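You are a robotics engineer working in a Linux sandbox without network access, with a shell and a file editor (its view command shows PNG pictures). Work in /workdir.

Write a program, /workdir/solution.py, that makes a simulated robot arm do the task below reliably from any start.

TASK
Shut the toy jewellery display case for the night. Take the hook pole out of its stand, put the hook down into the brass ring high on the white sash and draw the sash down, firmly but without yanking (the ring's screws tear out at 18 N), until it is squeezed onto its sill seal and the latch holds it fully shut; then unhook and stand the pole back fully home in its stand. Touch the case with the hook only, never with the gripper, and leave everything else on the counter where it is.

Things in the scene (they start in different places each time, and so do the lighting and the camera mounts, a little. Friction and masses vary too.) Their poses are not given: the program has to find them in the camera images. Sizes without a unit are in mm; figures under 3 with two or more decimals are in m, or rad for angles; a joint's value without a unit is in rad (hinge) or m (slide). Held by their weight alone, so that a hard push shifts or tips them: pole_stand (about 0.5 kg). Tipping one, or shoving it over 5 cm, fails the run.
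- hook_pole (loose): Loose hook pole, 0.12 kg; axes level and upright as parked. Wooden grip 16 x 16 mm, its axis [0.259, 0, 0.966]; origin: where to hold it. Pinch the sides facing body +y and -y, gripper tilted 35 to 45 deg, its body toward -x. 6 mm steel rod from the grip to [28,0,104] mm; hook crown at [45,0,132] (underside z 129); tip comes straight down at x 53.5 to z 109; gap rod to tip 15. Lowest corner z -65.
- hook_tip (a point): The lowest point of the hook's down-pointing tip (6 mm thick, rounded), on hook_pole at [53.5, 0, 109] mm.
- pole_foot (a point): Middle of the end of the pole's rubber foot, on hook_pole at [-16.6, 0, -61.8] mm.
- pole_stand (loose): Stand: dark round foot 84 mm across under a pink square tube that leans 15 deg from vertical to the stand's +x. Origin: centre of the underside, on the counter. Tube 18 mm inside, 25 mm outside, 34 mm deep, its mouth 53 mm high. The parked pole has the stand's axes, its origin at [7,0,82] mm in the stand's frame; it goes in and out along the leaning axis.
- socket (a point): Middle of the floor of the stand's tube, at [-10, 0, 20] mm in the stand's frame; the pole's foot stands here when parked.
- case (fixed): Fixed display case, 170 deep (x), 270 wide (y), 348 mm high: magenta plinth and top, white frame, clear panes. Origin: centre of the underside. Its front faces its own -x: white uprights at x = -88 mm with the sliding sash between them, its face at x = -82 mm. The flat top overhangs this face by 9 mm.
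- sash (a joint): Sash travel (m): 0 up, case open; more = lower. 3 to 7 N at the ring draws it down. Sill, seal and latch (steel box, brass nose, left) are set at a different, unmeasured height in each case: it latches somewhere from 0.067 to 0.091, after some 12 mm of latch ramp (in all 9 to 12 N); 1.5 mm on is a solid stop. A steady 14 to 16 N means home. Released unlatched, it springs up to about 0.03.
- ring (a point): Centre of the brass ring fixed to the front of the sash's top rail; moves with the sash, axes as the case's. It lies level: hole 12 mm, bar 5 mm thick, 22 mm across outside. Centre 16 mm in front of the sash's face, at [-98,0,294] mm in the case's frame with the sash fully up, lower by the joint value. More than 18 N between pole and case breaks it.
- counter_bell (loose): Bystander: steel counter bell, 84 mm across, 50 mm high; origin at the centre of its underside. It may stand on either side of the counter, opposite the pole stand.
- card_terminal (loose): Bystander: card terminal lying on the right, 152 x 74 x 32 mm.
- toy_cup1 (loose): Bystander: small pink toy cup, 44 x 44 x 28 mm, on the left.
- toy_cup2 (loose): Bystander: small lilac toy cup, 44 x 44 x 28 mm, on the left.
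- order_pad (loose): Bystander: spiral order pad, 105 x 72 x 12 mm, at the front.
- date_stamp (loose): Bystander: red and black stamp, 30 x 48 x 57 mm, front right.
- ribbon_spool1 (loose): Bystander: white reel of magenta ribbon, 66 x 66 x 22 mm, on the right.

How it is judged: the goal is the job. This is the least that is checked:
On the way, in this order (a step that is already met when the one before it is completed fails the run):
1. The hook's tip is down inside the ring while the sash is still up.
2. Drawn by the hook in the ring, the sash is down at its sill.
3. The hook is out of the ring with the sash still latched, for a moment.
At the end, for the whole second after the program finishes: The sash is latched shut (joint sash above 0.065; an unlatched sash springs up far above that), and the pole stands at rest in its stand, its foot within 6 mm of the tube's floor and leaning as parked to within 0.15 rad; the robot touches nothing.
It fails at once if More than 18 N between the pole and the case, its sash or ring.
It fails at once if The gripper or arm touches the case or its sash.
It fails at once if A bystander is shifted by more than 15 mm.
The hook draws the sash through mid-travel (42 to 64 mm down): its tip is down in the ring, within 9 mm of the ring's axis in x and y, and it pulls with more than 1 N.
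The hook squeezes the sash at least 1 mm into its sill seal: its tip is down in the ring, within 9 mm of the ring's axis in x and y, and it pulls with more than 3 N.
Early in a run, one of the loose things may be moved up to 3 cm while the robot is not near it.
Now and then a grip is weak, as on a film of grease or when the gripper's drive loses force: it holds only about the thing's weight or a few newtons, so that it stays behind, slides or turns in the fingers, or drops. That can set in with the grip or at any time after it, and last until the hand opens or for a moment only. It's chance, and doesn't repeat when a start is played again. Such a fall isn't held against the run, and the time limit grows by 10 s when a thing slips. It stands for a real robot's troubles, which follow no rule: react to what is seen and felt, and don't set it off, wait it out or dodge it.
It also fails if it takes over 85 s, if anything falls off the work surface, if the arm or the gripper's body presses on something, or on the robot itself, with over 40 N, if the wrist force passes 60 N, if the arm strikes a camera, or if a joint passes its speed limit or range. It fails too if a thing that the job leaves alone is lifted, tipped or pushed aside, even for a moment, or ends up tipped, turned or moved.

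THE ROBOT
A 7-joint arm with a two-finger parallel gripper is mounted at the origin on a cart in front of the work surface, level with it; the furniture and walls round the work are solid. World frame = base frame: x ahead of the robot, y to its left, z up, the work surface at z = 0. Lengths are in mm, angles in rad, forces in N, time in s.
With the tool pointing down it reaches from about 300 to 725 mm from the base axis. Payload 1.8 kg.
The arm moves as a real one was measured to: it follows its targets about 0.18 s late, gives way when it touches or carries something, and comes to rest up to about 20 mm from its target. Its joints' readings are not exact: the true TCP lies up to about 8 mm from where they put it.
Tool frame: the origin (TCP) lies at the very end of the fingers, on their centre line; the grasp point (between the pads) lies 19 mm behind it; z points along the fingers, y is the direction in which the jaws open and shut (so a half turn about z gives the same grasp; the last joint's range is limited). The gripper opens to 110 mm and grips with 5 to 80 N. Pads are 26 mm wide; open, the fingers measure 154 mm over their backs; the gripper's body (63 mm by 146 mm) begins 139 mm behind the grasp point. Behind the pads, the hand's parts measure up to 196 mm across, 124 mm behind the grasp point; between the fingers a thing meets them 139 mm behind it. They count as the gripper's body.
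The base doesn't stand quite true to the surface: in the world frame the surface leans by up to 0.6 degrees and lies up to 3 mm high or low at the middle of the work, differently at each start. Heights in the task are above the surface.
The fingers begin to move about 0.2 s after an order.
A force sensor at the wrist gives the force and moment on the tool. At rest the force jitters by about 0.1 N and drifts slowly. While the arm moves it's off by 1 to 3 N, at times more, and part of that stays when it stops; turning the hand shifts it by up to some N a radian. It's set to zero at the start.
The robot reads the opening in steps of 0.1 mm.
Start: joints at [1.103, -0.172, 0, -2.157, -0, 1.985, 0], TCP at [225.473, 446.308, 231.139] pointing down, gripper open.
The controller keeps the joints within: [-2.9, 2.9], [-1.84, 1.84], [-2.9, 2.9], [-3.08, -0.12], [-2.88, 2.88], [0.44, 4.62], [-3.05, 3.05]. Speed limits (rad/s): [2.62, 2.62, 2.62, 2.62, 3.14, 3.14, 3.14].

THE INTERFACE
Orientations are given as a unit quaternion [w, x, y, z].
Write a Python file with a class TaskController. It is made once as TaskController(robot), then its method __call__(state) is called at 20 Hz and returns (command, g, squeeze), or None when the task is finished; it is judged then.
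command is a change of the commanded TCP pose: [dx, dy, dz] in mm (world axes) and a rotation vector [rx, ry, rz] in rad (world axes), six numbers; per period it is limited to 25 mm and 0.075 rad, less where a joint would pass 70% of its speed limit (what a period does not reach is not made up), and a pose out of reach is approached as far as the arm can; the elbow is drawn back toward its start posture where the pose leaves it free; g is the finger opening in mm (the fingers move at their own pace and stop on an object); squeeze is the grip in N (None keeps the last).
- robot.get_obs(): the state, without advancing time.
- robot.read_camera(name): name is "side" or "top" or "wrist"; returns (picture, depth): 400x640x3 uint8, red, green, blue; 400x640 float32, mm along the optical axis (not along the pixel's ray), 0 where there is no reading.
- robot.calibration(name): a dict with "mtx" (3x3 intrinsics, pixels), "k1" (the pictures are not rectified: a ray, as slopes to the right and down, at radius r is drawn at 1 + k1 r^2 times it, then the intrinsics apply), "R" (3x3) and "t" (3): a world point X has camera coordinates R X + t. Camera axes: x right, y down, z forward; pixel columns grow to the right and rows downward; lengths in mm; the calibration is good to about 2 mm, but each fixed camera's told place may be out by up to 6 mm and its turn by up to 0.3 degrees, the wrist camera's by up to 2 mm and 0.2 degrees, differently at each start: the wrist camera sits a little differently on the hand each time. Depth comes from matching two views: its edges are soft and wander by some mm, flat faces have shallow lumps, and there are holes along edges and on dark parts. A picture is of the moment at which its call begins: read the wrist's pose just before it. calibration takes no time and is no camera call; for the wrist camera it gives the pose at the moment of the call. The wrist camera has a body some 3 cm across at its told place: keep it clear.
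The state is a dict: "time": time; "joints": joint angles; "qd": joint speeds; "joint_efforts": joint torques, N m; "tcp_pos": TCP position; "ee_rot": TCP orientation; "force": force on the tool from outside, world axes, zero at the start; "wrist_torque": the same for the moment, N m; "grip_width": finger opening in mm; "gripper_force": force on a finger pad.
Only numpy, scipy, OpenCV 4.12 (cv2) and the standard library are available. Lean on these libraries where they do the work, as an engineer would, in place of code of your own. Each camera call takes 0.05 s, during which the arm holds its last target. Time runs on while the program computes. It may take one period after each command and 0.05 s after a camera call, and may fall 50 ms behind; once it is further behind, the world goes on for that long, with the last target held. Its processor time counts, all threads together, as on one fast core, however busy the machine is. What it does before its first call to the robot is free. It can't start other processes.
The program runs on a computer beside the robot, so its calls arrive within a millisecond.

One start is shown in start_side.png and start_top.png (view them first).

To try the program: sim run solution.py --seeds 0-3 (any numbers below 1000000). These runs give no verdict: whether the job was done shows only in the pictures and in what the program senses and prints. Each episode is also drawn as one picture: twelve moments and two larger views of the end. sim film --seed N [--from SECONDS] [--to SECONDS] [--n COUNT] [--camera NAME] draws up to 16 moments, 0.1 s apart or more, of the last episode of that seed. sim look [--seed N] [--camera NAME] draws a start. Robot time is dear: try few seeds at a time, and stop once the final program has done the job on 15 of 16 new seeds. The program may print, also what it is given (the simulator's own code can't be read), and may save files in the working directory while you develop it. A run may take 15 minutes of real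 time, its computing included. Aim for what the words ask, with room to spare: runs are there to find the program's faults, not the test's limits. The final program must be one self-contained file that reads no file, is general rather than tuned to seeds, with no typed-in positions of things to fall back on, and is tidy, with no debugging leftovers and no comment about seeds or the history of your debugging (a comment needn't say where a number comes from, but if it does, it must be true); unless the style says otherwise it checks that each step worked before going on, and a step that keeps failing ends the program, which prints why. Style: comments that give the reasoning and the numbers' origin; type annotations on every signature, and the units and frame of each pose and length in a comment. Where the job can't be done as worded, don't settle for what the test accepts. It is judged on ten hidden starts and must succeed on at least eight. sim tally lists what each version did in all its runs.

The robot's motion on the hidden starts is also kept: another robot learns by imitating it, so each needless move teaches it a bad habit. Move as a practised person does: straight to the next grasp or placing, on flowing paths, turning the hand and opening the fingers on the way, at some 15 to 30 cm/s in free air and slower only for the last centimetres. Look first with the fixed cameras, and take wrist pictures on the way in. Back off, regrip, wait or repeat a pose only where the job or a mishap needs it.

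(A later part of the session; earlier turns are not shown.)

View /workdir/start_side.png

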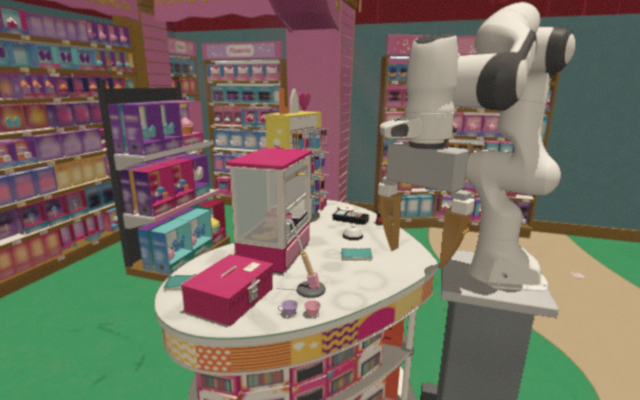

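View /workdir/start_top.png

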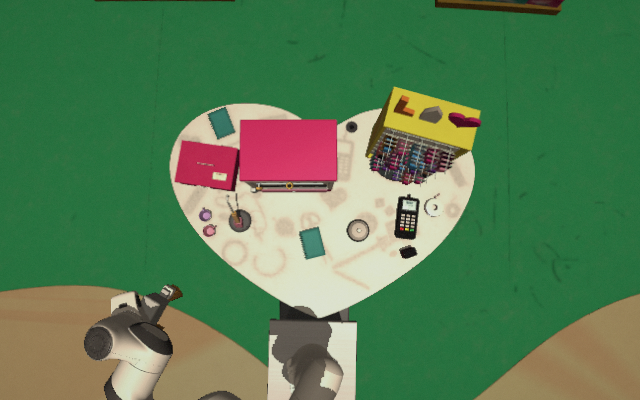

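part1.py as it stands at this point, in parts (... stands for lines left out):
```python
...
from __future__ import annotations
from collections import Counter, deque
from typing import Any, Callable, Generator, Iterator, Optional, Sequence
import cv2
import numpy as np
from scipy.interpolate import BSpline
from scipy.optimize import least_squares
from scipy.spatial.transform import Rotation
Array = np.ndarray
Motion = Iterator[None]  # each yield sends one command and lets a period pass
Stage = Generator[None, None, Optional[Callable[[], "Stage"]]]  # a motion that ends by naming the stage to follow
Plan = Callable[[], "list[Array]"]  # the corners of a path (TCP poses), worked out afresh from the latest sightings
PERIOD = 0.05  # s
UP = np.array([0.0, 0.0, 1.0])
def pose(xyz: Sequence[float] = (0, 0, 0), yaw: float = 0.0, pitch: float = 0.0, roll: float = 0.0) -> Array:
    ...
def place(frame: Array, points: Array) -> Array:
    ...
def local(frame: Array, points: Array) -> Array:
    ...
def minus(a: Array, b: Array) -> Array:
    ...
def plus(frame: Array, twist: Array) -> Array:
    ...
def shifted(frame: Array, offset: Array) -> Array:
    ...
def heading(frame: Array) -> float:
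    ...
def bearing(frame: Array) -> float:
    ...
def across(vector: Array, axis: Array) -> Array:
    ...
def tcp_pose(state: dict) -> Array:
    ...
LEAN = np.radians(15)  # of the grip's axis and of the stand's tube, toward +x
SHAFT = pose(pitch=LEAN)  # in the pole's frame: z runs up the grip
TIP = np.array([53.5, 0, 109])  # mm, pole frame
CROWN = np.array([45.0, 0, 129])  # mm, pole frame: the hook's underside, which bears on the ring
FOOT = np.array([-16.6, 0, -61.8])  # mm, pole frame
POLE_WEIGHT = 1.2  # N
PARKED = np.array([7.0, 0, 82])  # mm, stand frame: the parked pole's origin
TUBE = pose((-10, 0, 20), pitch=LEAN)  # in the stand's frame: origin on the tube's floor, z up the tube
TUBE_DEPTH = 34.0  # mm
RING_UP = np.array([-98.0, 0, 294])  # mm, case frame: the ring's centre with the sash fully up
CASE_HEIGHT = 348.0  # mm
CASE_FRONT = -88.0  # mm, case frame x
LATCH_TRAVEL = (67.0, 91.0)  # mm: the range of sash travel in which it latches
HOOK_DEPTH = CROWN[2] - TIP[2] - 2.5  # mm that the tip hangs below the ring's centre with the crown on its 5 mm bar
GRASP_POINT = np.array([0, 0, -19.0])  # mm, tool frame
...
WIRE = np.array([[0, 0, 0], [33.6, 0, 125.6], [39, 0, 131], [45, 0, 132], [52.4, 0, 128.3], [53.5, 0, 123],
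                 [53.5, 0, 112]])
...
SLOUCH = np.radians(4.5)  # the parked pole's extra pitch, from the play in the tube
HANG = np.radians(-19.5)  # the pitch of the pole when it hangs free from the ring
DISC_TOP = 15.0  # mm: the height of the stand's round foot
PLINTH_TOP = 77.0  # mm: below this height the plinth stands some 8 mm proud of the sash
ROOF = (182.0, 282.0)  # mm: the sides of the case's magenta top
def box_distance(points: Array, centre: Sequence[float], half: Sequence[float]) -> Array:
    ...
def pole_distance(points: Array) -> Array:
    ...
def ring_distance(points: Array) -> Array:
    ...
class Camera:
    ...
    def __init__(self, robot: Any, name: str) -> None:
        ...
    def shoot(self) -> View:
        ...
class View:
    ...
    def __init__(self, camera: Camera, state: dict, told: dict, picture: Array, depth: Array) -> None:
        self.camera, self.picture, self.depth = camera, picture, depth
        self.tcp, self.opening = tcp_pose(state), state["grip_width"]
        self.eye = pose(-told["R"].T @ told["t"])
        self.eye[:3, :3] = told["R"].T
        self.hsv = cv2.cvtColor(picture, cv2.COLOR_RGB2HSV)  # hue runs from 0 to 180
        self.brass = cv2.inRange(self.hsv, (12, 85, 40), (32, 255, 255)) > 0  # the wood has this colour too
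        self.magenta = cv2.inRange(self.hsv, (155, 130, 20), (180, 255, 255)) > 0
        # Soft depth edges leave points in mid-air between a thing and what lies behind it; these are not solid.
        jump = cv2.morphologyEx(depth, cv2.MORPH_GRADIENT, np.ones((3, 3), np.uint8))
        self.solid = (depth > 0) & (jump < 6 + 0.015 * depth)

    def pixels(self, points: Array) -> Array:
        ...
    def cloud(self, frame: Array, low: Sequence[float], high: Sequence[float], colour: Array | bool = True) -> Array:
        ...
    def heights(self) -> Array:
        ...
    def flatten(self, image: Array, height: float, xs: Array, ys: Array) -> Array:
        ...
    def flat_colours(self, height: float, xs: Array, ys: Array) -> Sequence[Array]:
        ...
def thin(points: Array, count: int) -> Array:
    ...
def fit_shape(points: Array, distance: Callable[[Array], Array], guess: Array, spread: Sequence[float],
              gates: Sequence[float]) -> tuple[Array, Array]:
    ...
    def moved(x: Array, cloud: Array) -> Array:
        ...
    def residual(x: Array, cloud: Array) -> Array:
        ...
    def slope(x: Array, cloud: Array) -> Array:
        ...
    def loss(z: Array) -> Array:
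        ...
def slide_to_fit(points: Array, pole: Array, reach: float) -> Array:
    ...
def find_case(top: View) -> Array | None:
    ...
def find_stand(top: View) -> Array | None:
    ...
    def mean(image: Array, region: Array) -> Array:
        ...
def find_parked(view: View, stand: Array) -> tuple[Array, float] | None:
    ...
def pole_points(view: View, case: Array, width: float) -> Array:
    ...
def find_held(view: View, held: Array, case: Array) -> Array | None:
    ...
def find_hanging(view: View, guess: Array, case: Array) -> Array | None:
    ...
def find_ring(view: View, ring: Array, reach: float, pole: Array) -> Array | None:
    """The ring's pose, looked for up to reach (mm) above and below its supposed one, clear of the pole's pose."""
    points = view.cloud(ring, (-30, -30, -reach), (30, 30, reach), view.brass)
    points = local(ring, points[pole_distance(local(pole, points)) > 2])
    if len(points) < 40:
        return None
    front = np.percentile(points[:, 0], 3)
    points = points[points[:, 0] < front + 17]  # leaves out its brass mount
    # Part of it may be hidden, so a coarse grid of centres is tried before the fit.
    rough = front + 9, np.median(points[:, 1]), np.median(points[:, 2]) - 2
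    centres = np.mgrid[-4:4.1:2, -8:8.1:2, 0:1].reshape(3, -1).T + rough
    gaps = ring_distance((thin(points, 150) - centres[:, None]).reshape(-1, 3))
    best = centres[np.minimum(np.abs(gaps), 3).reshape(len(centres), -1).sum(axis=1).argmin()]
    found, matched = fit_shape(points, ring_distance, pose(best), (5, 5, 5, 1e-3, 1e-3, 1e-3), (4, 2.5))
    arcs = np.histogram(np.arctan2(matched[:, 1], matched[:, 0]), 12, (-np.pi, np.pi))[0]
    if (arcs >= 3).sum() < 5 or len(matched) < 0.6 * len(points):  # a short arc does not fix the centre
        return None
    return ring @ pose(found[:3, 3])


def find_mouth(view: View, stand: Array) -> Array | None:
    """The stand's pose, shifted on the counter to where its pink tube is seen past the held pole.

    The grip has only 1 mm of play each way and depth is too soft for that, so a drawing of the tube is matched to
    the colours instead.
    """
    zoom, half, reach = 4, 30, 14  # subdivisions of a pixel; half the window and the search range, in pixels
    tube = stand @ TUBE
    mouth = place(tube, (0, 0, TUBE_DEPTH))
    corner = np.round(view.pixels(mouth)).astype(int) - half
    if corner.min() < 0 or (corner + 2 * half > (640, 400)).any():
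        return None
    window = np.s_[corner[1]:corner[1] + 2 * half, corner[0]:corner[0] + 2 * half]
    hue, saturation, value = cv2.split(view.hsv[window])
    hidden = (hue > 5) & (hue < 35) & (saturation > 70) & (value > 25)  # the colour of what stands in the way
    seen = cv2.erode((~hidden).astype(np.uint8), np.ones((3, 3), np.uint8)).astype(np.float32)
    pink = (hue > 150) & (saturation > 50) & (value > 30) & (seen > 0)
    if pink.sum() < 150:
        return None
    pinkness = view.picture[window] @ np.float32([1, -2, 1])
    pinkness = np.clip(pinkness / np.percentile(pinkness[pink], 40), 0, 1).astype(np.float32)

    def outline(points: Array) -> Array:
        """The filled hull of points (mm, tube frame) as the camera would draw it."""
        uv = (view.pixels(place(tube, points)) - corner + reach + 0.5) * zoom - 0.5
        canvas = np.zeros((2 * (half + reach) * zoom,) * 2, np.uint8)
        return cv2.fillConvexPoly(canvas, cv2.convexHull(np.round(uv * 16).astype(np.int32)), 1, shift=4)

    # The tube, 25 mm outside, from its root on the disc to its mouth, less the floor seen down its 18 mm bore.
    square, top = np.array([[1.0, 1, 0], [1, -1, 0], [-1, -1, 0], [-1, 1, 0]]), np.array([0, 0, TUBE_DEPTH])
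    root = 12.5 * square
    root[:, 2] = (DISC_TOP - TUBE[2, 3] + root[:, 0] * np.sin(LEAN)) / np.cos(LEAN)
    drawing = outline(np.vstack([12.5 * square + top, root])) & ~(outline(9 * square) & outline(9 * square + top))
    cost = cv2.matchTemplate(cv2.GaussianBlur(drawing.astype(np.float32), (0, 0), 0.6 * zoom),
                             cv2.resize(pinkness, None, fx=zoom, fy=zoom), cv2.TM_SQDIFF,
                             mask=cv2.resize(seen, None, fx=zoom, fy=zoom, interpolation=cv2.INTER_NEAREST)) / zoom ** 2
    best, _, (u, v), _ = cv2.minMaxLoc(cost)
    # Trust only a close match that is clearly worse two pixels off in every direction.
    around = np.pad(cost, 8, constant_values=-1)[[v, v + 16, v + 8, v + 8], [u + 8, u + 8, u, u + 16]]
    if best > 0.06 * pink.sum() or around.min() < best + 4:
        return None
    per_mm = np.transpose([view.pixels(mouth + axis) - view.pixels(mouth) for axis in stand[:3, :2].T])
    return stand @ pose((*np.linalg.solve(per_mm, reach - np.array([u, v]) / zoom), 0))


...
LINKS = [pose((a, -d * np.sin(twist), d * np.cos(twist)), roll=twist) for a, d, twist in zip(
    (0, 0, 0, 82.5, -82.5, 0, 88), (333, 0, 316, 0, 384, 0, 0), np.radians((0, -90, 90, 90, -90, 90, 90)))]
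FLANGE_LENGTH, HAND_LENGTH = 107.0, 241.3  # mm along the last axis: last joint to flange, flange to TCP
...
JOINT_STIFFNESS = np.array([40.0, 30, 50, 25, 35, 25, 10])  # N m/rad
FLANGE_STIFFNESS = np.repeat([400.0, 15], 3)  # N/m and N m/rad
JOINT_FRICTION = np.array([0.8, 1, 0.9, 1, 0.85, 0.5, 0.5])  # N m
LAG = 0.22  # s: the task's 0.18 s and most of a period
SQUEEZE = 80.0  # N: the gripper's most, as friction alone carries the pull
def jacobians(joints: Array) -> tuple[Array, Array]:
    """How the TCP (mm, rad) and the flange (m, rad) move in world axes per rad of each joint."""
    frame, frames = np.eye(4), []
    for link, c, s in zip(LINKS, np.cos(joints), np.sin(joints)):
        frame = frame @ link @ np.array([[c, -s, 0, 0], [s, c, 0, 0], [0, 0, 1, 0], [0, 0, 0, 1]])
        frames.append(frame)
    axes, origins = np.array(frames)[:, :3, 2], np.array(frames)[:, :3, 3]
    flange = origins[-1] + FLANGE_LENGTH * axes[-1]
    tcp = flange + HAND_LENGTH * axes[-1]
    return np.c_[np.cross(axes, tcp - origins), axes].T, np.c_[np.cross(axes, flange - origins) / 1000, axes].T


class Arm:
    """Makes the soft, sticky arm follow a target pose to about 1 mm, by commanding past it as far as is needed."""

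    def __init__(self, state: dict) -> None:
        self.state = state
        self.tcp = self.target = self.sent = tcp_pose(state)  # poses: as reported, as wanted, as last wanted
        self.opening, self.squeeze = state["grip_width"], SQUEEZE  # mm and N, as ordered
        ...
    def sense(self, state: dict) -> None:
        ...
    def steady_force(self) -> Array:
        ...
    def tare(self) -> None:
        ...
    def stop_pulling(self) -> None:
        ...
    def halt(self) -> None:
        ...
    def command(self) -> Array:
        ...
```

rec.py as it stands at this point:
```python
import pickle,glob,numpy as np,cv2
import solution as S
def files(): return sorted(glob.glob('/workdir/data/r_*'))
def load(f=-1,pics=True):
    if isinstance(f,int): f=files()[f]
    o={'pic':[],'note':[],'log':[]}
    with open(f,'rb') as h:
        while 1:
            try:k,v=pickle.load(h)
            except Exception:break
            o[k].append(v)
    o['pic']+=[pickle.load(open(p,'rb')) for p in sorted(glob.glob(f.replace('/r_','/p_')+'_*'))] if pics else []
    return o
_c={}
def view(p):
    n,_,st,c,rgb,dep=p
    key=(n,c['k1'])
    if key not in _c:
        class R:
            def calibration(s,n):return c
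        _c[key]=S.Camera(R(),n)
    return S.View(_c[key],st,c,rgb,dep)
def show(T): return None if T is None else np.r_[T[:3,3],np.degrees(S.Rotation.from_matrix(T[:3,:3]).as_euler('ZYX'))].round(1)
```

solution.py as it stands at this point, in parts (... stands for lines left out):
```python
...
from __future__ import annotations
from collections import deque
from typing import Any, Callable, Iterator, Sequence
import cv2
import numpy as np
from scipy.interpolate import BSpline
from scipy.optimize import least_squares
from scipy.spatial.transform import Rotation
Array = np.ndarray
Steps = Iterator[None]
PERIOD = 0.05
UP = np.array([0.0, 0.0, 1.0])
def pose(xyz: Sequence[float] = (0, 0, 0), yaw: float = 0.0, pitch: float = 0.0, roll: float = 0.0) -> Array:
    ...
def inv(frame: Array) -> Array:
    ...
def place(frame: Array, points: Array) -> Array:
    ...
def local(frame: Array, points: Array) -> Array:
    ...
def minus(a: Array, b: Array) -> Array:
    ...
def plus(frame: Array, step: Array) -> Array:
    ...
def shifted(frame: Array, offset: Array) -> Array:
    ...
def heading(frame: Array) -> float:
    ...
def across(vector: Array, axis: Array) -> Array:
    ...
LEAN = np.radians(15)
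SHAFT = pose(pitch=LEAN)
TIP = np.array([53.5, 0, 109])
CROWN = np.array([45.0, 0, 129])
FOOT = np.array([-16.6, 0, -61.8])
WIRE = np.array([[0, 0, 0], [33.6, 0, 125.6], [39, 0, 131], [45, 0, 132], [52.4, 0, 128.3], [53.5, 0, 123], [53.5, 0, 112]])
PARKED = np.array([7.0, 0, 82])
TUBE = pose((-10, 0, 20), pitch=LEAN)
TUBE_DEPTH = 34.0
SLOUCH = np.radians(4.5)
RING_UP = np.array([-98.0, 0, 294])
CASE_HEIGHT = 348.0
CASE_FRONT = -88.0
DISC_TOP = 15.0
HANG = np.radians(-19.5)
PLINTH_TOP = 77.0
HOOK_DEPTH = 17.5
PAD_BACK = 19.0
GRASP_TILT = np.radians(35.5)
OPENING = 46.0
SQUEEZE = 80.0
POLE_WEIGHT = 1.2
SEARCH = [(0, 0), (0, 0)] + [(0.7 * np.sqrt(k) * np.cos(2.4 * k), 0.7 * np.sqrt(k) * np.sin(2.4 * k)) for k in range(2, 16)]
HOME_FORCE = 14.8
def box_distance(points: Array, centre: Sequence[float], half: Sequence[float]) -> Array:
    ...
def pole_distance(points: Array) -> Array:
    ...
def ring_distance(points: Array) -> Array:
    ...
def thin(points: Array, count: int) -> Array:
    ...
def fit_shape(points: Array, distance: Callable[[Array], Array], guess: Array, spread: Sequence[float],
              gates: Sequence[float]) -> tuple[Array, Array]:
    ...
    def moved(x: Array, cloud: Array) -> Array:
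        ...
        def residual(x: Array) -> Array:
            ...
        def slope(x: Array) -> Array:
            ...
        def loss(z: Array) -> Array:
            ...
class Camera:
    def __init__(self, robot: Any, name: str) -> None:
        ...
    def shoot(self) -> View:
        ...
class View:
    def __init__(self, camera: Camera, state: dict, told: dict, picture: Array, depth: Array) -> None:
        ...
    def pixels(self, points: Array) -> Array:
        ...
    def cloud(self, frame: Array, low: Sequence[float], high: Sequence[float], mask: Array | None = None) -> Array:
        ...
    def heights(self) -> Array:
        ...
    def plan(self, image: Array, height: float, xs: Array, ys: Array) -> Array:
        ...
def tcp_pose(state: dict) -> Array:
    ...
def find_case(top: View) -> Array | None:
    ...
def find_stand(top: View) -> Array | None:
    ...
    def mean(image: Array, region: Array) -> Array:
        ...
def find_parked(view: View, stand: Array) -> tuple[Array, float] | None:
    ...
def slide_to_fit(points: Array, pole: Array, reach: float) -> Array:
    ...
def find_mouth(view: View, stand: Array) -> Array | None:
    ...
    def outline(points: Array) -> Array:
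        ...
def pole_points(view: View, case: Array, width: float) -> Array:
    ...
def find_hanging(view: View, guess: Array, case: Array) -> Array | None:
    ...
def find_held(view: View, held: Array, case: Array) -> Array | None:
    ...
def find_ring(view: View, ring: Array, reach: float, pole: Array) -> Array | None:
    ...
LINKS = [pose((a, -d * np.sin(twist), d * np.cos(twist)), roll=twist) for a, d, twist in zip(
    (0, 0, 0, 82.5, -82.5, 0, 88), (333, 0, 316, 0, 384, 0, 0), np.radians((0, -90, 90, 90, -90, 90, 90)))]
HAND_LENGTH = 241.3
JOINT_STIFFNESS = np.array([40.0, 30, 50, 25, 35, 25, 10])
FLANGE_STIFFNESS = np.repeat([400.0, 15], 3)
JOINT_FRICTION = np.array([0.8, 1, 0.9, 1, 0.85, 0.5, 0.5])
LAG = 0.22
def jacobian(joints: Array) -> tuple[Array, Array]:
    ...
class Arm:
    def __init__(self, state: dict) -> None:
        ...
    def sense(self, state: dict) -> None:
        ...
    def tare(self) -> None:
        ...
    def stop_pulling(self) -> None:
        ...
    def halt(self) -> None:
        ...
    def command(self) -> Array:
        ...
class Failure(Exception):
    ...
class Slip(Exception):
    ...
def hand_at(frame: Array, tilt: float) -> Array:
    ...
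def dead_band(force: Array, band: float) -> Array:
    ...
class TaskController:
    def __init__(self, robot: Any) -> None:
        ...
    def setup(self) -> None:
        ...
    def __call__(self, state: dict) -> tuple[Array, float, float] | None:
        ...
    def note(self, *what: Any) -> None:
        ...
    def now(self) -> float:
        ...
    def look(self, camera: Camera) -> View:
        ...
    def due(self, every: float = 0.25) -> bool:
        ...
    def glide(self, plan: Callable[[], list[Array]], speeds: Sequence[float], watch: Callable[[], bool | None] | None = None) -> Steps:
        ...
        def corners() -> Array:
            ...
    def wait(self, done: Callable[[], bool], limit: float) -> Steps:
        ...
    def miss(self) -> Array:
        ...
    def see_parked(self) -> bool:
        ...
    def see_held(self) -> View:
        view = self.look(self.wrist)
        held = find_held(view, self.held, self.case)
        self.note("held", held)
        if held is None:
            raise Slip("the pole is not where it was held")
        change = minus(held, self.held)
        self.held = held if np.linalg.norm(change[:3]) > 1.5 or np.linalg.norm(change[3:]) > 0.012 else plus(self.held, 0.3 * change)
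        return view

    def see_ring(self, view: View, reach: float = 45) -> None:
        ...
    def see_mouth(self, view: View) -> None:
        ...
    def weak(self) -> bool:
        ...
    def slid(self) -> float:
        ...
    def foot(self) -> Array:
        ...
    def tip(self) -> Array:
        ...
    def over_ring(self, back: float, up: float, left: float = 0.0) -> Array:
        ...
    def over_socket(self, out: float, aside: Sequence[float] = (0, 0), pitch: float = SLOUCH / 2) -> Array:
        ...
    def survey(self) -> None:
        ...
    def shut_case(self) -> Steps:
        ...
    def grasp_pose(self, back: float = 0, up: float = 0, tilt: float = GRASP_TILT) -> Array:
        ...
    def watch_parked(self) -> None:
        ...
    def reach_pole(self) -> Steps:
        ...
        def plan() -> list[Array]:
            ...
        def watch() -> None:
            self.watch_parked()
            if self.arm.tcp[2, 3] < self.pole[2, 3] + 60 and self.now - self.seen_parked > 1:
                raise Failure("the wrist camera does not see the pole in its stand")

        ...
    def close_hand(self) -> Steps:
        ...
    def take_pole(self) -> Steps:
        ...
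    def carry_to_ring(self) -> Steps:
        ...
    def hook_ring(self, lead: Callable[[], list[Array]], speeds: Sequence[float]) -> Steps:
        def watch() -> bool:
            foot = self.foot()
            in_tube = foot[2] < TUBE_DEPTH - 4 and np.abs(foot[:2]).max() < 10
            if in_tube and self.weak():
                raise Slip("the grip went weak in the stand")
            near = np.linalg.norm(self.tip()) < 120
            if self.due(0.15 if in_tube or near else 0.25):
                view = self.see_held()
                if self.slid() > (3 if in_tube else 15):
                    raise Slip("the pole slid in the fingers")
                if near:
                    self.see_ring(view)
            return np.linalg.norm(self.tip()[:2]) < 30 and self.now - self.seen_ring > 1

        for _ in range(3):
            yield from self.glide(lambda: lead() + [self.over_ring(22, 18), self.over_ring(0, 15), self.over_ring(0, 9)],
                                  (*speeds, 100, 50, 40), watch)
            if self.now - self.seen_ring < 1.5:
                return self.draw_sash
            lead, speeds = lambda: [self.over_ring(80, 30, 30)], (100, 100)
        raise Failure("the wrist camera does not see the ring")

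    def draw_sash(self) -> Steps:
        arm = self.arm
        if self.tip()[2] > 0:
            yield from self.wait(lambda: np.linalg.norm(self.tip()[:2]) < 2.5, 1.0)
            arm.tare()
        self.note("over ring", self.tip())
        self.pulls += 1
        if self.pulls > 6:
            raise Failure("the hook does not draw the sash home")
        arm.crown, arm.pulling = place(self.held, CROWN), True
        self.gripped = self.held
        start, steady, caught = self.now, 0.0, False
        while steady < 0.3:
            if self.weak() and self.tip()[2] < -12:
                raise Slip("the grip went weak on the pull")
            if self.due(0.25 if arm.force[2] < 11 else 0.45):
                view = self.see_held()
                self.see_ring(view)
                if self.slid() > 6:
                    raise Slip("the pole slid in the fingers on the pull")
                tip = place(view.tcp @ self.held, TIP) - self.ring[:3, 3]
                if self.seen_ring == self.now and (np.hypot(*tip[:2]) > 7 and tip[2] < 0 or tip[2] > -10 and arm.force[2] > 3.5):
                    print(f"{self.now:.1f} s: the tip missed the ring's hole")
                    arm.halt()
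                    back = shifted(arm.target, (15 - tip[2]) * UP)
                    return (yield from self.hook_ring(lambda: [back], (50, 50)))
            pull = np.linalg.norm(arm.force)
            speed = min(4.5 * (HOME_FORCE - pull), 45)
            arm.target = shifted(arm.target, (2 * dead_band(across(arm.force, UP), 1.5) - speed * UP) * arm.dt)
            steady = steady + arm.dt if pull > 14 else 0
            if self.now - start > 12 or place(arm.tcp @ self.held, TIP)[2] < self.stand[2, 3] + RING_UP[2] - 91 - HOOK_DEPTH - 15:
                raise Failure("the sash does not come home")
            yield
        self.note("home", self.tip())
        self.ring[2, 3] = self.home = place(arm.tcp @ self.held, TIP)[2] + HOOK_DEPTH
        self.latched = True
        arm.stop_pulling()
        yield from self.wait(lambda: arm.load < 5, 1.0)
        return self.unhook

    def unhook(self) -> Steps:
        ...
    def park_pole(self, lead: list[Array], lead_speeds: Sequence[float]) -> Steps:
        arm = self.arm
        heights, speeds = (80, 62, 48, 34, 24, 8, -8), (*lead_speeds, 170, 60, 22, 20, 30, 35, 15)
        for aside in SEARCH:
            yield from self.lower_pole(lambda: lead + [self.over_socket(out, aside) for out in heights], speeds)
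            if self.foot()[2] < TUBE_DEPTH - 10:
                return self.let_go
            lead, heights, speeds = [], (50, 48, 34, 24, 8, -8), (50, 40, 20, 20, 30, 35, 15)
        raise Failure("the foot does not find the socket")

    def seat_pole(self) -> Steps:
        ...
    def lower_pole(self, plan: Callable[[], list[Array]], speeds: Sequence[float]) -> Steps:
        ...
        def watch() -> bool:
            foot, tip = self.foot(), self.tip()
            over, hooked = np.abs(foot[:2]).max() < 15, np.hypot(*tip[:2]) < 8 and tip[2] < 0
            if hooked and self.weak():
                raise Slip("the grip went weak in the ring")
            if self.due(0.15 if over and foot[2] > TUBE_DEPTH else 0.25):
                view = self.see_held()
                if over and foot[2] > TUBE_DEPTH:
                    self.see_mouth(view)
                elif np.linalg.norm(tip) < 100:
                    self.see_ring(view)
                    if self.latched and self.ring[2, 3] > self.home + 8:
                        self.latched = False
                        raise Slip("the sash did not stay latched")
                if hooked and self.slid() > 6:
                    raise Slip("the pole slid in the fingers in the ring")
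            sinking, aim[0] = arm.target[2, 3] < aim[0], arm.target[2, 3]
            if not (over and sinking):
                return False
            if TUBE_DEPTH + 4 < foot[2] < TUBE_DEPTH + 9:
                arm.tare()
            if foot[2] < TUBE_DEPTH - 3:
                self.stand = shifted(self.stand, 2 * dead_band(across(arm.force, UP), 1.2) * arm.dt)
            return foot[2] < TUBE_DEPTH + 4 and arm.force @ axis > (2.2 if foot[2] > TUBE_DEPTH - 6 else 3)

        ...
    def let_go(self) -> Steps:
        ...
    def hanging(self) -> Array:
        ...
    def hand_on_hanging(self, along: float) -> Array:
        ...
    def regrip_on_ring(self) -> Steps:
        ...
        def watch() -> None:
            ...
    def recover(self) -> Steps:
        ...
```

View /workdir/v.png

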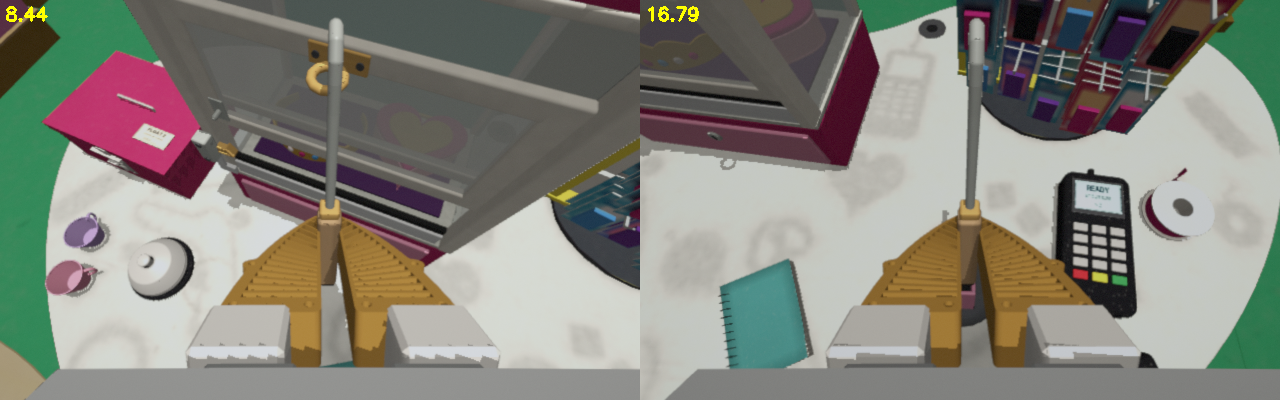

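```bash
cd /workdir && python - <<'EOF'
s=open('part1.py').read()
s=s.replace("# the colour of what stands in the way","# the orange fingers and the wood")
s=s.replace("where its pink tube is seen past the held pole.","where its pink tube shows in the slit between the fingers.")
s=s.replace("# the wood has this colour too","# wood and fingers have this colour too")
s=s.replace('"""Makes the soft, sticky arm follow a target pose to about 1 mm, by commanding past it as far as is needed."""','"""Makes the soft, sticky arm follow a target pose closely, by commanding past it as far as is needed."""')
s=s.replace("# leaves out its brass mount","# leaves out its brass plate")
open('part1.py','w').write(s)
EOF
cat > part2.py <<'EOF'
# ------------------------------------------------------------------------------------------------------------ job

GRASP_TILT = np.radians(35.5)  # low in the task's range, since more tilt folds the elbow further
ELBOW_LIMIT = -3.02  # rad, joint 4: at about -3.05 the forearm meets the shoulder
OPENING = 46.0  # mm: 15 mm clear on each side of the grip
PULL_FORCE, HOME_FORCE = 14.8, 14.0  # N: aimed at, in the task's 14 to 16 N; and the least that counts as home
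ACCELERATION = 600.0  # mm/s^2 along a path
# Where to aim the foot (mm, tube frame x and y) on successive tries: at the centre twice, as a miss also brings new
# pictures, then on a sunflower spiral that is finer than the tube's 2 mm of play.
SEARCH = [(0, 0)] * 2 + [(0.7 * k ** 0.5 * np.cos(2.4 * k), 0.7 * k ** 0.5 * np.sin(2.4 * k)) for k in range(2, 16)]


class Failure(Exception):
    """The job cannot be done; the message says why."""


class Slip(Exception):
    """The pole has moved in the fingers, or the grip is too weak for what it has to do."""


class Unlatched(Exception):
    """The sash follows the hook up."""


def hand_at(grasp: Array, tilt: float) -> Array:
    """The TCP pose with the grasp point at a pose's origin, the jaws along its y, the body tilted (rad) to its -x."""
    return grasp @ pose(pitch=-tilt, roll=np.pi) @ pose(-GRASP_POINT)


def give_way(force: Array, band: float) -> Array:
    """The level velocity (mm/s) that relieves a sideways force (N), ignoring a band (N) for the sensor's error."""
    sideways = across(force, UP)
    return 2 * sideways * max(0.0, 1 - band / (np.linalg.norm(sideways) + 1e-9))


class TaskController:
    """Runs the job as a chain of stages. All beliefs are kept in the world frame as the robot reports it."""

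    case: Array  # pose, with its origin at the counter's height
    ring: Array  # pose
    stand: Array  # pose
    pole: Array  # pose, while the pole is not in the hand
    proud: float  # mm that the parked pole stands above fully home
    held: Array  # the pole's pose in the tool frame, as last seen
    gripped: Array  # the same when the present move began
    pull_yaw: float  # rad: the pole's yaw at the ring
    home: float  # mm: the ring's world height with the sash on its stop

    def __init__(self, robot: Any) -> None:
        self.robot = robot
        self.arm = Arm(robot.get_obs())
        self.wrist, self.top = Camera(robot, "wrist"), Camera(robot, "top")
        self.looked = self.seen_ring = self.seen_pole = -np.inf  # s: the last picture, and the last sightings
        self.yaws: deque[float] = deque(maxlen=6)  # rad: recent sightings of the parked pole
        self.latched = False
        self.mishaps: Counter[str] = Counter()
        self.job = self.shut_case()

    def __call__(self, state: dict) -> tuple[Array, float, float] | None:
        self.arm.sense(state)
        try:
            if state["joints"][3] < ELBOW_LIMIT:
                raise Failure("the arm would have to fold onto itself")
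            next(self.job)
        except StopIteration:
            return None
        except Failure as failure:
            self.say(f"giving up: {failure}")
            return None
        return self.arm.command(), self.arm.opening, self.arm.squeeze

    def shut_case(self) -> Motion:
        """The whole job: take_pole, carry_to_ring, draw_sash, unhook, let_go, with a detour after any slip."""
        self.survey()
        yield from self.reach_pole()
        stage = self.take_pole
        while stage:
            try:
                stage = yield from stage()
            except Slip as slip:
                self.mishap(str(slip))
                stage = self.recover
        self.say(f"done: the sash is latched and the pole is in its stand, {self.proud:.1f} mm above fully home")

    @property
    def now(self) -> float:
        """The robot's time (s)."""
        return self.arm.state["time"]

    def say(self, text: str) -> None:
        """Print a line of the run's report."""
        print(f"{self.now:.1f} s: {text}")

    def mishap(self, what: str) -> None:
        """Report something that calls for another try; the fourth of a kind ends the program."""
        self.say(what)
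        self.mishaps[what] += 1
        if self.mishaps[what] > 3:
            raise Failure(f"time after time {what}")

    # Moving.

    def glide(self, plan: Plan, speeds: Sequence[float], watch: Callable[[], bool | None] = lambda: None) -> Motion:
        """Move to the plan's last corner, rounding off the others, unless watch() ends the move by returning True.

        speeds (mm/s) are the limits near the start and near each corner. The path follows the plan as it changes.
        """
        arm, start = self.arm, self.arm.target

        def corners() -> Array:
            """The corners as twists from the start."""
            return np.array([np.zeros(6)] + [minus(corner, start) for corner in plan()])

        # A quadratic B-spline has no kinks, and runs dead straight between three corners that are in line.
        shape = corners()
        count = len(shape)
        degree = min(2, count - 1)
        knots = np.r_[[0] * degree, np.linspace(0, 1, count - degree + 1), [1] * degree]
        basis, u = BSpline(knots, np.eye(count), degree), np.linspace(0, 1, 200)
        # Time it from rest to rest within the limits; a turn counts as the arc of a point 250 mm away.
        lengths = np.linalg.norm(np.diff(basis(u) @ shape, axis=0) * [1, 1, 1, 250, 250, 250], axis=1) + 1e-6
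        path = np.r_[0, np.cumsum(lengths)]
        limit = np.exp(basis(u) @ np.log(speeds))
        limit[[0, -1]] = 0
        speed = np.sqrt((limit ** 2 + 2 * ACCELERATION * np.abs(path[:, None] - path)).min(axis=1))
        times = np.r_[0, np.cumsum(2 * lengths / (speed[1:] + speed[:-1]))]
        clock, pace = 0.0, 1.0
        while not watch():
            fresh = corners()
            shape += (fresh - shape) * arm.dt / 0.2  # a new sighting bends the path over some 0.2 s
            # Near a singular posture the shoulder swings far for a small move, and tracks badly unless slowed.
            here, ahead = basis(np.interp([clock, clock + PERIOD], times, u)) @ shape
            joint_speed = np.clip(np.interp(clock, times, speed) / 120, 0.6, 1.3)  # rad/s
            pace = min(1, pace + 0.1, joint_speed * PERIOD / (np.abs(arm.inverse @ (ahead - here)).max() + 1e-9))
            clock += arm.dt * pace
            arm.target = plus(start, basis(np.interp(clock, times, u)) @ shape)
            yield
            if clock >= times[-1] and np.abs(fresh[-1, :3] - shape[-1, :3]).max() < 1:
                return

    def wait(self, limit: float, done: Callable[[], bool] = lambda: False) -> Motion:
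        """Hold the target until done(), for at most limit (s)."""
        until = self.now + limit
        while self.now < until - 1e-3 and not done():
            yield

    # Looking and feeling.

    def look(self, camera: Camera) -> View:
        """Take a picture, and catch up with the time that it took."""
        view = camera.shoot()
        self.arm.sense(self.robot.get_obs())
        self.looked = self.now
        return view

    def due(self, every: float = 0.25) -> bool:
        """Whether the next picture is due (s). Each holds the target for a period, so they are spaced out."""
        return self.now - self.looked >= every - 1e-3

    def survey(self) -> None:
        """Find the case and the stand with the top camera."""
        for _ in range(3):
            top = self.look(self.top)
            case, stand = find_case(top), find_stand(top)
            if case is not None and stand is not None:
                self.case, self.ring = case, case @ pose(RING_UP)
                self.stand, self.pole = stand, stand @ pose(PARKED + (3, 0, 0), pitch=SLOUCH)
                return
        raise Failure(f"the top camera does not see the {'case' if case is None else 'stand'}")

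    def see_parked(self) -> bool:
        """Look for the pole in its stand, and place the stand by it. Returns whether it was found."""
        found = find_parked(self.look(self.wrist), self.stand)
        if found is None:
            return False
        pole, counter = found
        self.yaws.append(heading(pole))  # so slim a thing gives a noisy yaw
        yaw = float(np.mean(self.yaws))
        self.pole, self.seen_pole = pole @ pose(yaw=yaw - heading(pole)), self.now
        self.proud = pole[2, 3] - counter - PARKED[2]
        ahead = PARKED[0] + 2.5 + self.proud * np.tan(LEAN)  # mm, stand frame x; the slouch adds 2.5 mm
        self.stand = pose((*pole[:2, 3], counter), yaw) @ pose((-ahead, 0, 0))
        self.case[2, 3] = counter
        return True

    def watch_parked(self) -> None:
        """Keep an eye on the parked pole once the hand is within 260 mm, where the wrist camera takes it in."""
        if self.due() and np.linalg.norm(self.arm.tcp[:2, 3] - self.stand[:2, 3]) < 260:
            self.see_parked()

    def see_held(self) -> View:
        """Look at the pole in the hand. Small changes are smoothed as noise; one unclear picture is let pass."""
        view = self.look(self.wrist)
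        held = find_held(view, self.held, self.case)
        if held is not None:
            change = minus(held, self.held)
            noise = np.linalg.norm(change[:3]) < 1.5 and np.linalg.norm(change[3:]) < 0.012
            self.held, self.seen_pole = plus(self.held, 0.3 * change) if noise else held, self.now
        elif self.now - self.seen_pole > 0.4 or self.arm.state["grip_width"] < 10:
            raise Slip("the pole is not where it was held")
        return view

    def see_ring(self, view: View, reach: float = 45) -> bool:
        """Look for the ring up to reach (mm) above and below where it was, and place the case by it."""
        ring = find_ring(view, self.ring, reach, view.tcp @ self.held)
        if ring is not None:
            self.ring, self.seen_ring = ring, self.now
            self.case = ring @ pose((-RING_UP[0], 0, self.case[2, 3] - ring[2, 3]))
        return ring is not None

    def weak(self) -> bool:
        """Whether the fingers have lost most of their force. (A greasy grip shows only as sliding.)"""
        return self.arm.state["gripper_force"] < self.arm.squeeze / 2

    def slid(self) -> float:
        """How far (mm) the grip or the hook has moved in the hand during the present move."""
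        ends = np.array([(0, 0, 0), CROWN])
        return float(np.linalg.norm(place(self.held, ends) - place(self.gripped, ends), axis=1).max())

    def miss(self) -> Array:
        """From the TCP to its target (mm)."""
        return self.arm.target[:3, 3] - self.arm.tcp[:3, 3]

    def foot(self) -> Array:
        """Where the held pole's foot is (mm, tube frame)."""
        return local(self.stand @ TUBE, place(self.arm.tcp @ self.held, FOOT))

    def tip(self) -> Array:
        """From the ring's centre to the held pole's tip (mm)."""
        return place(self.arm.tcp @ self.held, TIP) - self.ring[:3, 3]

    def hooked(self) -> bool:
        """Whether the held pole's tip is down in the ring."""
        tip = self.tip()
        return bool(np.hypot(*tip[:2]) < 8 and tip[2] < 0)

    def travel(self, height: float) -> float:
        """The sash's travel (mm) when the ring is at a world height (mm)."""
        return self.case[2, 3] + RING_UP[2] - height

    # TCP poses, from the latest sightings.

    def at_parked(self, back: float = 0, up: float = 0, tilt: float = GRASP_TILT) -> Array:
        """The hand on the parked pole's grip, or back and up from it (mm, stand's axes), with a tilt (rad)."""
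        return hand_at(pose(self.pole[:3, 3], heading(self.pole)) @ pose((-back, 0, up)), tilt)

    def over_ring(self, back: float, up: float, left: float = 0.0) -> Array:
        """The held pole upright with its tip back, up and left of the ring's centre (mm, pole's axes)."""
        pole = pose(self.ring[:3, 3], self.pull_yaw) @ pose(np.array([-back, left, up]) - TIP)
        return pole @ np.linalg.inv(self.held)

    def over_socket(self, out: float, aside: Sequence[float]) -> Array:
        """The held pole in line with the tube, its foot aside (x, y) and out (z) of the socket (mm, tube frame)."""
        pole = pose(place(self.stand @ TUBE, (*aside, out)), heading(self.stand), SLOUCH / 2) @ pose(-FOOT)
        return pole @ np.linalg.inv(self.held)

    # The stages of the job.

    def reach_pole(self) -> Motion:
        """Swing to the stand and come down on the grip, correcting the path by wrist pictures."""
        start = self.arm.target
        self.arm.opening = OPENING

        def plan() -> list[Array]:
            # The hand tilts only as it comes down, and the half-way corner bows outward: both spare the elbow.
            above = self.at_parked(40, 110, GRASP_TILT / 2)
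            half = plus(start, minus(above, start) / 2)
            half[:2, 3] *= np.hypot(*above[:2, 3]) / np.hypot(*half[:2, 3])
            return [half, above, self.at_parked(18, 32, GRASP_TILT - 0.05), self.at_parked()]

        def watch() -> None:
            self.watch_parked()
            if self.arm.tcp[2, 3] < self.pole[2, 3] + 60 and self.now - self.seen_pole > 1.5:
                raise Failure("the wrist camera does not see the pole in its stand")

        yield from self.glide(plan, (300, 300, 220, 120, 60), watch)

    def close_hand(self) -> Motion:
        """Grip the pole where it is believed to be, and see how it sits in the fingers."""
        arm = self.arm
        arm.opening, arm.squeeze = 0, SQUEEZE
        yield from self.wait(1.0, lambda: arm.state["grip_width"] < 17.5 and arm.state["gripper_force"] > 1)
        arm.tare()
        # The jaws square the grip up and centre it, which leaves only its place and pitch in their plane.
        in_hand = np.linalg.inv(arm.tcp) @ self.pole
        square = pose(roll=np.pi) @ pose(pitch=np.arctan2(in_hand[0, 2], -in_hand[2, 2]))
        self.held = self.gripped = shifted(square, in_hand[:3, 3] * (1, 0, 1))
        self.see_held()
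        self.gripped = self.held

    def take_pole(self) -> Stage:
        """Grip the parked pole as soon as the jaws are centred on it, so that closing does not drag the stand."""
        jaws = self.arm.tcp[:3, 1]
        yield from self.wait(0.8, lambda: np.linalg.norm(self.miss()) < 4 and abs(self.miss() @ jaws) < 1.5)
        yield from self.close_hand()
        return self.seat_pole if self.latched else self.carry_to_ring

    def carry_to_ring(self) -> Stage:
        """Draw the pole out along the tube and carry it to the ring in one move."""
        # Pulling straight in line with the base would pass through a singular posture. So the hand is turned 20 deg
        # off that line, the way it is already turned at the stand, but at most 24 deg off square to the case.
        side = np.sign(heading(self.stand) - bearing(self.stand))
        off_square = bearing(self.ring) + side * np.radians(20) - heading(self.case)
        self.pull_yaw = heading(self.case) + np.clip(off_square, -np.radians(24), np.radians(24))
        axis = (self.stand @ TUBE)[:3, 2]
        out = [shifted(self.arm.target, length * axis) for length in (8, 25, 45, 105)]  # mm; the tube holds 34
        return (yield from self.hook_ring(lambda: out + [self.over_ring(70, 42)], (20, 40, 70, 130, 250, 220)))

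    def hook_ring(self, lead: Plan, speeds: Sequence[float]) -> Stage:
        """Go by the lead's corners, at their speeds (mm/s), until the tip is just above the ring's hole."""

        def watch() -> bool:
            foot, tip = self.foot(), self.tip()
            in_tube = foot[2] < TUBE_DEPTH - 4 and np.abs(foot[:2]).max() < 10
            near = np.linalg.norm(tip) < 120
            # While the tube still holds the pole, a bad grip is cheap to mend. In the air, a small slide is
            # simply allowed for.
            if in_tube and self.weak():
                raise Slip("the grip went weak in the stand")
            if self.due(0.15 if in_tube or near else 0.25):
                view = self.see_held()
                if self.slid() > (3 if in_tube else 15):
                    raise Slip("the pole slid in the fingers")
                if near:
                    self.see_ring(view)
            return np.hypot(*tip[:2]) < 30 and self.now - self.seen_ring > 1  # never close in blind

        yield from self.glide(lambda: lead() + [self.over_ring(22, 18), self.over_ring(0, 15), self.over_ring(0, 9)],
                              (*speeds, 100, 50, 40), watch)
        if self.now - self.seen_ring > 1:
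            self.mishap("the wrist camera does not see the ring")
            return (yield from self.hook_ring(lambda: [self.over_ring(80, 30, 30)], (100, 100)))
        # The tip has 3 mm of play each way in the hole.
        yield from self.wait(1.0, lambda: np.hypot(*self.tip()[:2]) < 2.5)
        self.arm.tare()
        return self.draw_sash

    def draw_sash(self) -> Stage:
        """Lower the hook into the ring and pull, ever slower as the force rises, until the force is steady."""
        arm = self.arm
        arm.crown, arm.pulling = place(self.held, CROWN), True
        self.gripped = self.held
        start = self.now
        while np.linalg.norm(arm.steady_force()) < HOME_FORCE:
            if self.weak() and self.tip()[2] < -12:  # deep enough for the pole to hang in the ring
                raise Slip("the grip went weak on the pull")
            if self.due(0.25 if arm.force[2] < 11 else 0.45):  # near the stop the force needs watching most
                view = self.see_held()
                seen = self.see_ring(view)
                if self.slid() > 8:  # the pads alone give up to 3 mm under the pull
                    raise Slip("the pole slid in the fingers on the pull")
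                x, y, z = place(view.tcp @ self.held, TIP) - self.ring[:3, 3]
                beside, on_top = np.hypot(x, y) > 7 and z < 0, z > -10 and arm.force[2] > 3.5
                if seen and (beside or on_top):
                    self.mishap("the tip missed the ring's hole")
                    arm.halt()
                    above = shifted(arm.target, (15 - z) * UP)
                    return (yield from self.hook_ring(lambda: [above], (50, 50)))
            speed = min(4.5 * (PULL_FORCE - np.linalg.norm(arm.force)), 45)  # mm/s; backs off if it pulls too hard
            arm.target = shifted(arm.target, (give_way(arm.force, 1.5) - speed * UP) * arm.dt)
            self.home = place(arm.tcp @ self.held, TIP)[2] + HOOK_DEPTH
            if self.now - start > 12 or self.travel(self.home) > LATCH_TRAVEL[1] + 15:
                raise Failure("the sash does not come home")
            yield
        if self.travel(self.home) < LATCH_TRAVEL[0] - 12:  # generous, for the errors of the joint readings
            raise Failure(f"the sash jams {self.travel(self.home):.0f} mm down")
        self.say(f"the sash is home, {self.travel(self.home):.0f} mm down, under {arm.steady_force()[2]:.1f} N")
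        self.ring[2, 3], self.latched = self.home, True
        arm.stop_pulling()
        yield from self.wait(1.0, lambda: arm.load < 5)
        return self.unhook

    def unhook(self) -> Stage:
        """Lift the hook straight out of the ring and take the pole to its stand in one move."""
        if not self.latched:  # a free sash follows the hook up to about 30 mm of travel; allow for 22
            self.ring[2, 3] += max(self.travel(self.ring[2, 3]) - 22, 0)
        self.gripped = self.held
        out = [self.over_ring(0, -5), self.over_ring(0, 8), self.over_ring(0, 20), self.over_ring(40, 50)]
        try:
            return (yield from self.park_pole(out, (50, 50, 60, 100, 240)))
        except Unlatched:
            self.mishap("the sash did not stay latched")
        self.latched = False
        self.arm.halt()
        if self.hooked():
            return self.draw_sash
        return (yield from self.hook_ring(lambda: [self.over_ring(30, 30)], (100, 100)))

    def park_pole(self, lead: list[Array], lead_speeds: Sequence[float]) -> Stage:
        """Go by the lead's corners (TCP poses; speeds in mm/s) and down the tube; hop and try again off the rim."""
        # Heights of the foot above the socket (mm): slowest at the mouth, and aimed past the floor to be sure of it.
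        heights, speeds = (80, 62, 48, 34, 24, 8, -8), (*lead_speeds, 170, 60, 22, 20, 30, 35, 15)
        for aside in SEARCH:
            yield from self.lower_pole(lambda: lead + [self.over_socket(out, aside) for out in heights], speeds)
            if self.foot()[2] < TUBE_DEPTH - 10:
                return self.let_go
            self.say("the foot met the tube's rim")
            lead, heights, speeds = [], (50, 48, 34, 24, 8, -8), (50, 40, 20, 20, 30, 35, 15)
        raise Failure("the foot does not find the socket")

    def seat_pole(self) -> Stage:
        """Push a pole that is already in the tube down to its floor."""
        floor = shifted(self.arm.target, -(self.foot()[2] + 4) * (self.stand @ TUBE)[:3, 2])
        yield from self.lower_pole(lambda: [floor], (30, 30))
        return self.let_go

    def lower_pole(self, plan: Plan, speeds: Sequence[float]) -> Motion:
        """Follow a plan (speeds in mm/s) that ends in the tube, until the foot is felt to meet something."""
        arm = self.arm
        axis = (self.stand @ TUBE)[:3, 2]
        height = arm.target[2, 3]

        def watch() -> bool:
            nonlocal height
            foot, hooked = self.foot(), self.hooked()
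            in_line = np.abs(foot[:2]).max() < 15
            aiming = in_line and foot[2] > TUBE_DEPTH
            if hooked and self.weak():
                raise Slip("the grip went weak in the ring")
            if self.due(0.15 if aiming or hooked else 0.25):
                view = self.see_held()
                if hooked and self.slid() > 8:
                    raise Slip("the pole slid in the fingers in the ring")
                if aiming:
                    stand = find_mouth(view, self.stand)
                    self.stand = self.stand if stand is None else stand
                elif np.linalg.norm(self.tip()) < 100 and self.see_ring(view):
                    if self.latched and self.ring[2, 3] > self.home + 10:  # a latched one rises only some 3 mm
                        raise Unlatched
            sinking, height = arm.target[2, 3] < height, arm.target[2, 3]
            if not (in_line and sinking):
                return False
            if TUBE_DEPTH + 4 < foot[2] < TUBE_DEPTH + 9:
                arm.tare()
            if foot[2] < TUBE_DEPTH - 3:  # follow the tube's walls rather than shove the light stand
                self.stand = shifted(self.stand, give_way(arm.force, 1.2) * arm.dt)
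            # N, above the sensor's noise: a light touch at the rim, a firmer one on the floor.
            return foot[2] < TUBE_DEPTH + 4 and arm.force @ axis > (2.2 if foot[2] > TUBE_DEPTH - 6 else 3)

        yield from self.glide(plan, speeds, watch)
        arm.halt()

    def let_go(self) -> Stage:
        """Open the hand and check that the pole stands in its tube. Grip it anew if there is work left."""
        arm = self.arm
        arm.opening, arm.squeeze = OPENING, SQUEEZE
        yield from self.wait(1.0, lambda: arm.state["grip_width"] > 24)
        if self.latched:
            grip = pose(place(arm.target, GRASP_POINT), heading(self.stand))
            yield from self.glide(lambda: [hand_at(grip @ pose((-20, 0, 40)), GRASP_TILT - 0.12)], (150, 150))
        else:
            yield from self.wait(0.2)  # for the pole to settle
        if not any(self.see_parked() for _ in range(3)):
            raise Failure("the pole is not in its stand; it has fallen, and I cannot pick it up")
        if self.latched and self.proud < 3.5:  # mm, of the 6 allowed
            return None
        if self.latched:
            self.mishap("the pole is not fully home")
        yield from self.glide(lambda: [self.at_parked()], (80, 60), self.watch_parked)
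        return self.take_pole

    # After a slip. A weak grip may last until the hand opens, so the pole is always given a rest and gripped anew.

    def recover(self) -> Stage:
        """Stop, see where the pole is, and choose the nearest rest for it: the tube or the ring."""
        arm = self.arm
        was_hooked = arm.pulling or self.hooked()
        arm.halt()
        yield from self.wait(0.2)  # the arm's delay
        view = self.look(self.wrist)
        held = find_held(view, self.held, self.case)
        self.held = self.gripped = self.held if held is None else held
        self.see_ring(view, 70)  # the sash may have sprung up
        foot, tip = self.foot(), self.tip()
        if np.abs(foot[:2]).max() < 8 and foot[2] < TUBE_DEPTH - 2:
            return self.seat_pole if held is not None and foot[2] > 10 else self.let_go
        if was_hooked and (held is None or tip[2] < 0):
            return self.regrip_on_ring
        if arm.state["grip_width"] < 1.5:  # the fingers are empty, but it may have stayed in the tube
            return self.let_go
        if held is None:
            raise Failure("something is in the fingers, but it does not look like the pole")
        # In the air: get the foot above everything on the counter and the hook away from the case, then park.
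        near_case = np.linalg.norm(tip) < 80
        rise = max(self.case[2, 3] + 85 - place(arm.tcp @ held, FOOT)[2], 25 if near_case else 0)
        away = shifted(arm.target, rise * UP - (30 if near_case else 0) * self.case[:3, 0])
        return (yield from self.park_pole([away], (100, 150)))

    def hanging(self) -> Array:
        """The pose of the pole hanging free, its crown on the front of the ring's bar."""
        return pose(self.ring[:3, 3], heading(self.case)) @ pose((-8.5, 0, 2.5), pitch=HANG) @ pose(-CROWN)

    def at_hanging(self, along: float) -> Array:
        """The TCP pose for the hanging pole's grip, along (mm) up the shaft from its origin.

        The grip hangs only some 20 mm before the sash. So the pads take it a little short, and shorter still by the
        plinth, which keeps the fingertips about 5 mm off the case.
        """
        grip = place(self.hanging() @ SHAFT, (0, 0, along))
        back = np.clip(self.case[2, 3] + PLINTH_TOP + 19 - grip[2], 3, 11)
        return hand_at(pose(grip, heading(self.case)) @ pose((-back, 0, 0)), np.radians(45))

    def regrip_on_ring(self) -> Stage:
        """Let the pole hang from the ring, open the hand and grip it again."""
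        arm = self.arm

        def watch() -> None:
            if self.due():
                view = self.look(self.wrist)
                if arm.opening:
                    held = find_hanging(view, self.hanging(), self.case)
                else:
                    held = find_held(view, self.held, self.case)
                if held is not None:
                    self.held, self.seen_pole = held, self.now
                self.see_ring(view)

        if arm.state["grip_width"] > 8:
            # Ease the pull off so that the sash does not jump, then let the pole swivel in a light grip to where it
            # will hang, so that it does not swing against the case.
            eased = shifted(arm.target, 45 * UP)
            yield from self.glide(lambda: [eased], (35, 35), lambda: watch() or arm.force[2] < 2.8)
            arm.halt()
            arm.squeeze = 5
            along = local(self.held @ SHAFT, GRASP_POINT)[2]
            yield from self.glide(lambda: [self.at_hanging(along)], (70, 45), watch)
            yield from self.wait(0.6, lambda: np.linalg.norm(self.miss()) < 4)
        arm.opening, arm.squeeze = 30, SQUEEZE
        yield from self.wait(1.0, lambda: arm.state["grip_width"] > 26)
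        self.seen_pole = -np.inf
        along = np.clip(self.case[2, 3] + PLINTH_TOP + 20 - self.hanging()[2, 3], 0, 20)  # above the plinth if it can
        yield from self.glide(lambda: [self.at_hanging(along)], (50, 40), watch)
        yield from self.wait(1.2, lambda: watch() or np.linalg.norm(self.miss()) < 2.5 > self.now - self.seen_pole + 2)
        if self.now - self.seen_pole > 1:
            raise Failure("the pole is not hanging in the ring; it has fallen, and I cannot pick it up")
        self.pole = self.hanging()
        yield from self.close_hand()
        arm.zero = arm.zero - POLE_WEIGHT * UP  # the ring was carrying it at the tare
        yield from self.glide(lambda: [self.over_ring(0, 2 - HOOK_DEPTH)], (90, 70), watch)
        # A catch by the pads' very edge will carry the pole to its stand for a proper grip, but not bear the pull.
        shallow = abs(local(self.held @ SHAFT, GRASP_POINT)[0]) > 9
        return self.unhook if self.latched or shallow else self.draw_sash
EOF
python - <<'EOF'
s=open('/workdir/part2.py').read()
s=s.replace("""        yield from self.wait(1.2, lambda: watch() or np.linalg.norm(self.miss()) < 2.5 > self.now - self.seen_pole + 2)
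""","""        yield from self.wait(1.2, lambda: watch() or ready())
""")
s=s.replace("""                self.see_ring(view)

        if arm.state["grip_width"] > 8:""","""                self.see_ring(view)

        def ready() -> bool:
            return np.linalg.norm(self.miss()) < 2.5 and self.now - self.seen_pole < 0.5

        if arm.state["grip_width"] > 8:""")
open('/workdir/solution.py','w').write(open('/workdir/part1.py').read()+s)
EOF
rm part1.py part2.py
awk 'length>120{print FILENAME": "FNR": "length}' solution.py; python -c "import solution"; python -m pyflakes solution.py 2>&1 | head; wc -l solution.py
```

```text
1116 solution.py
```

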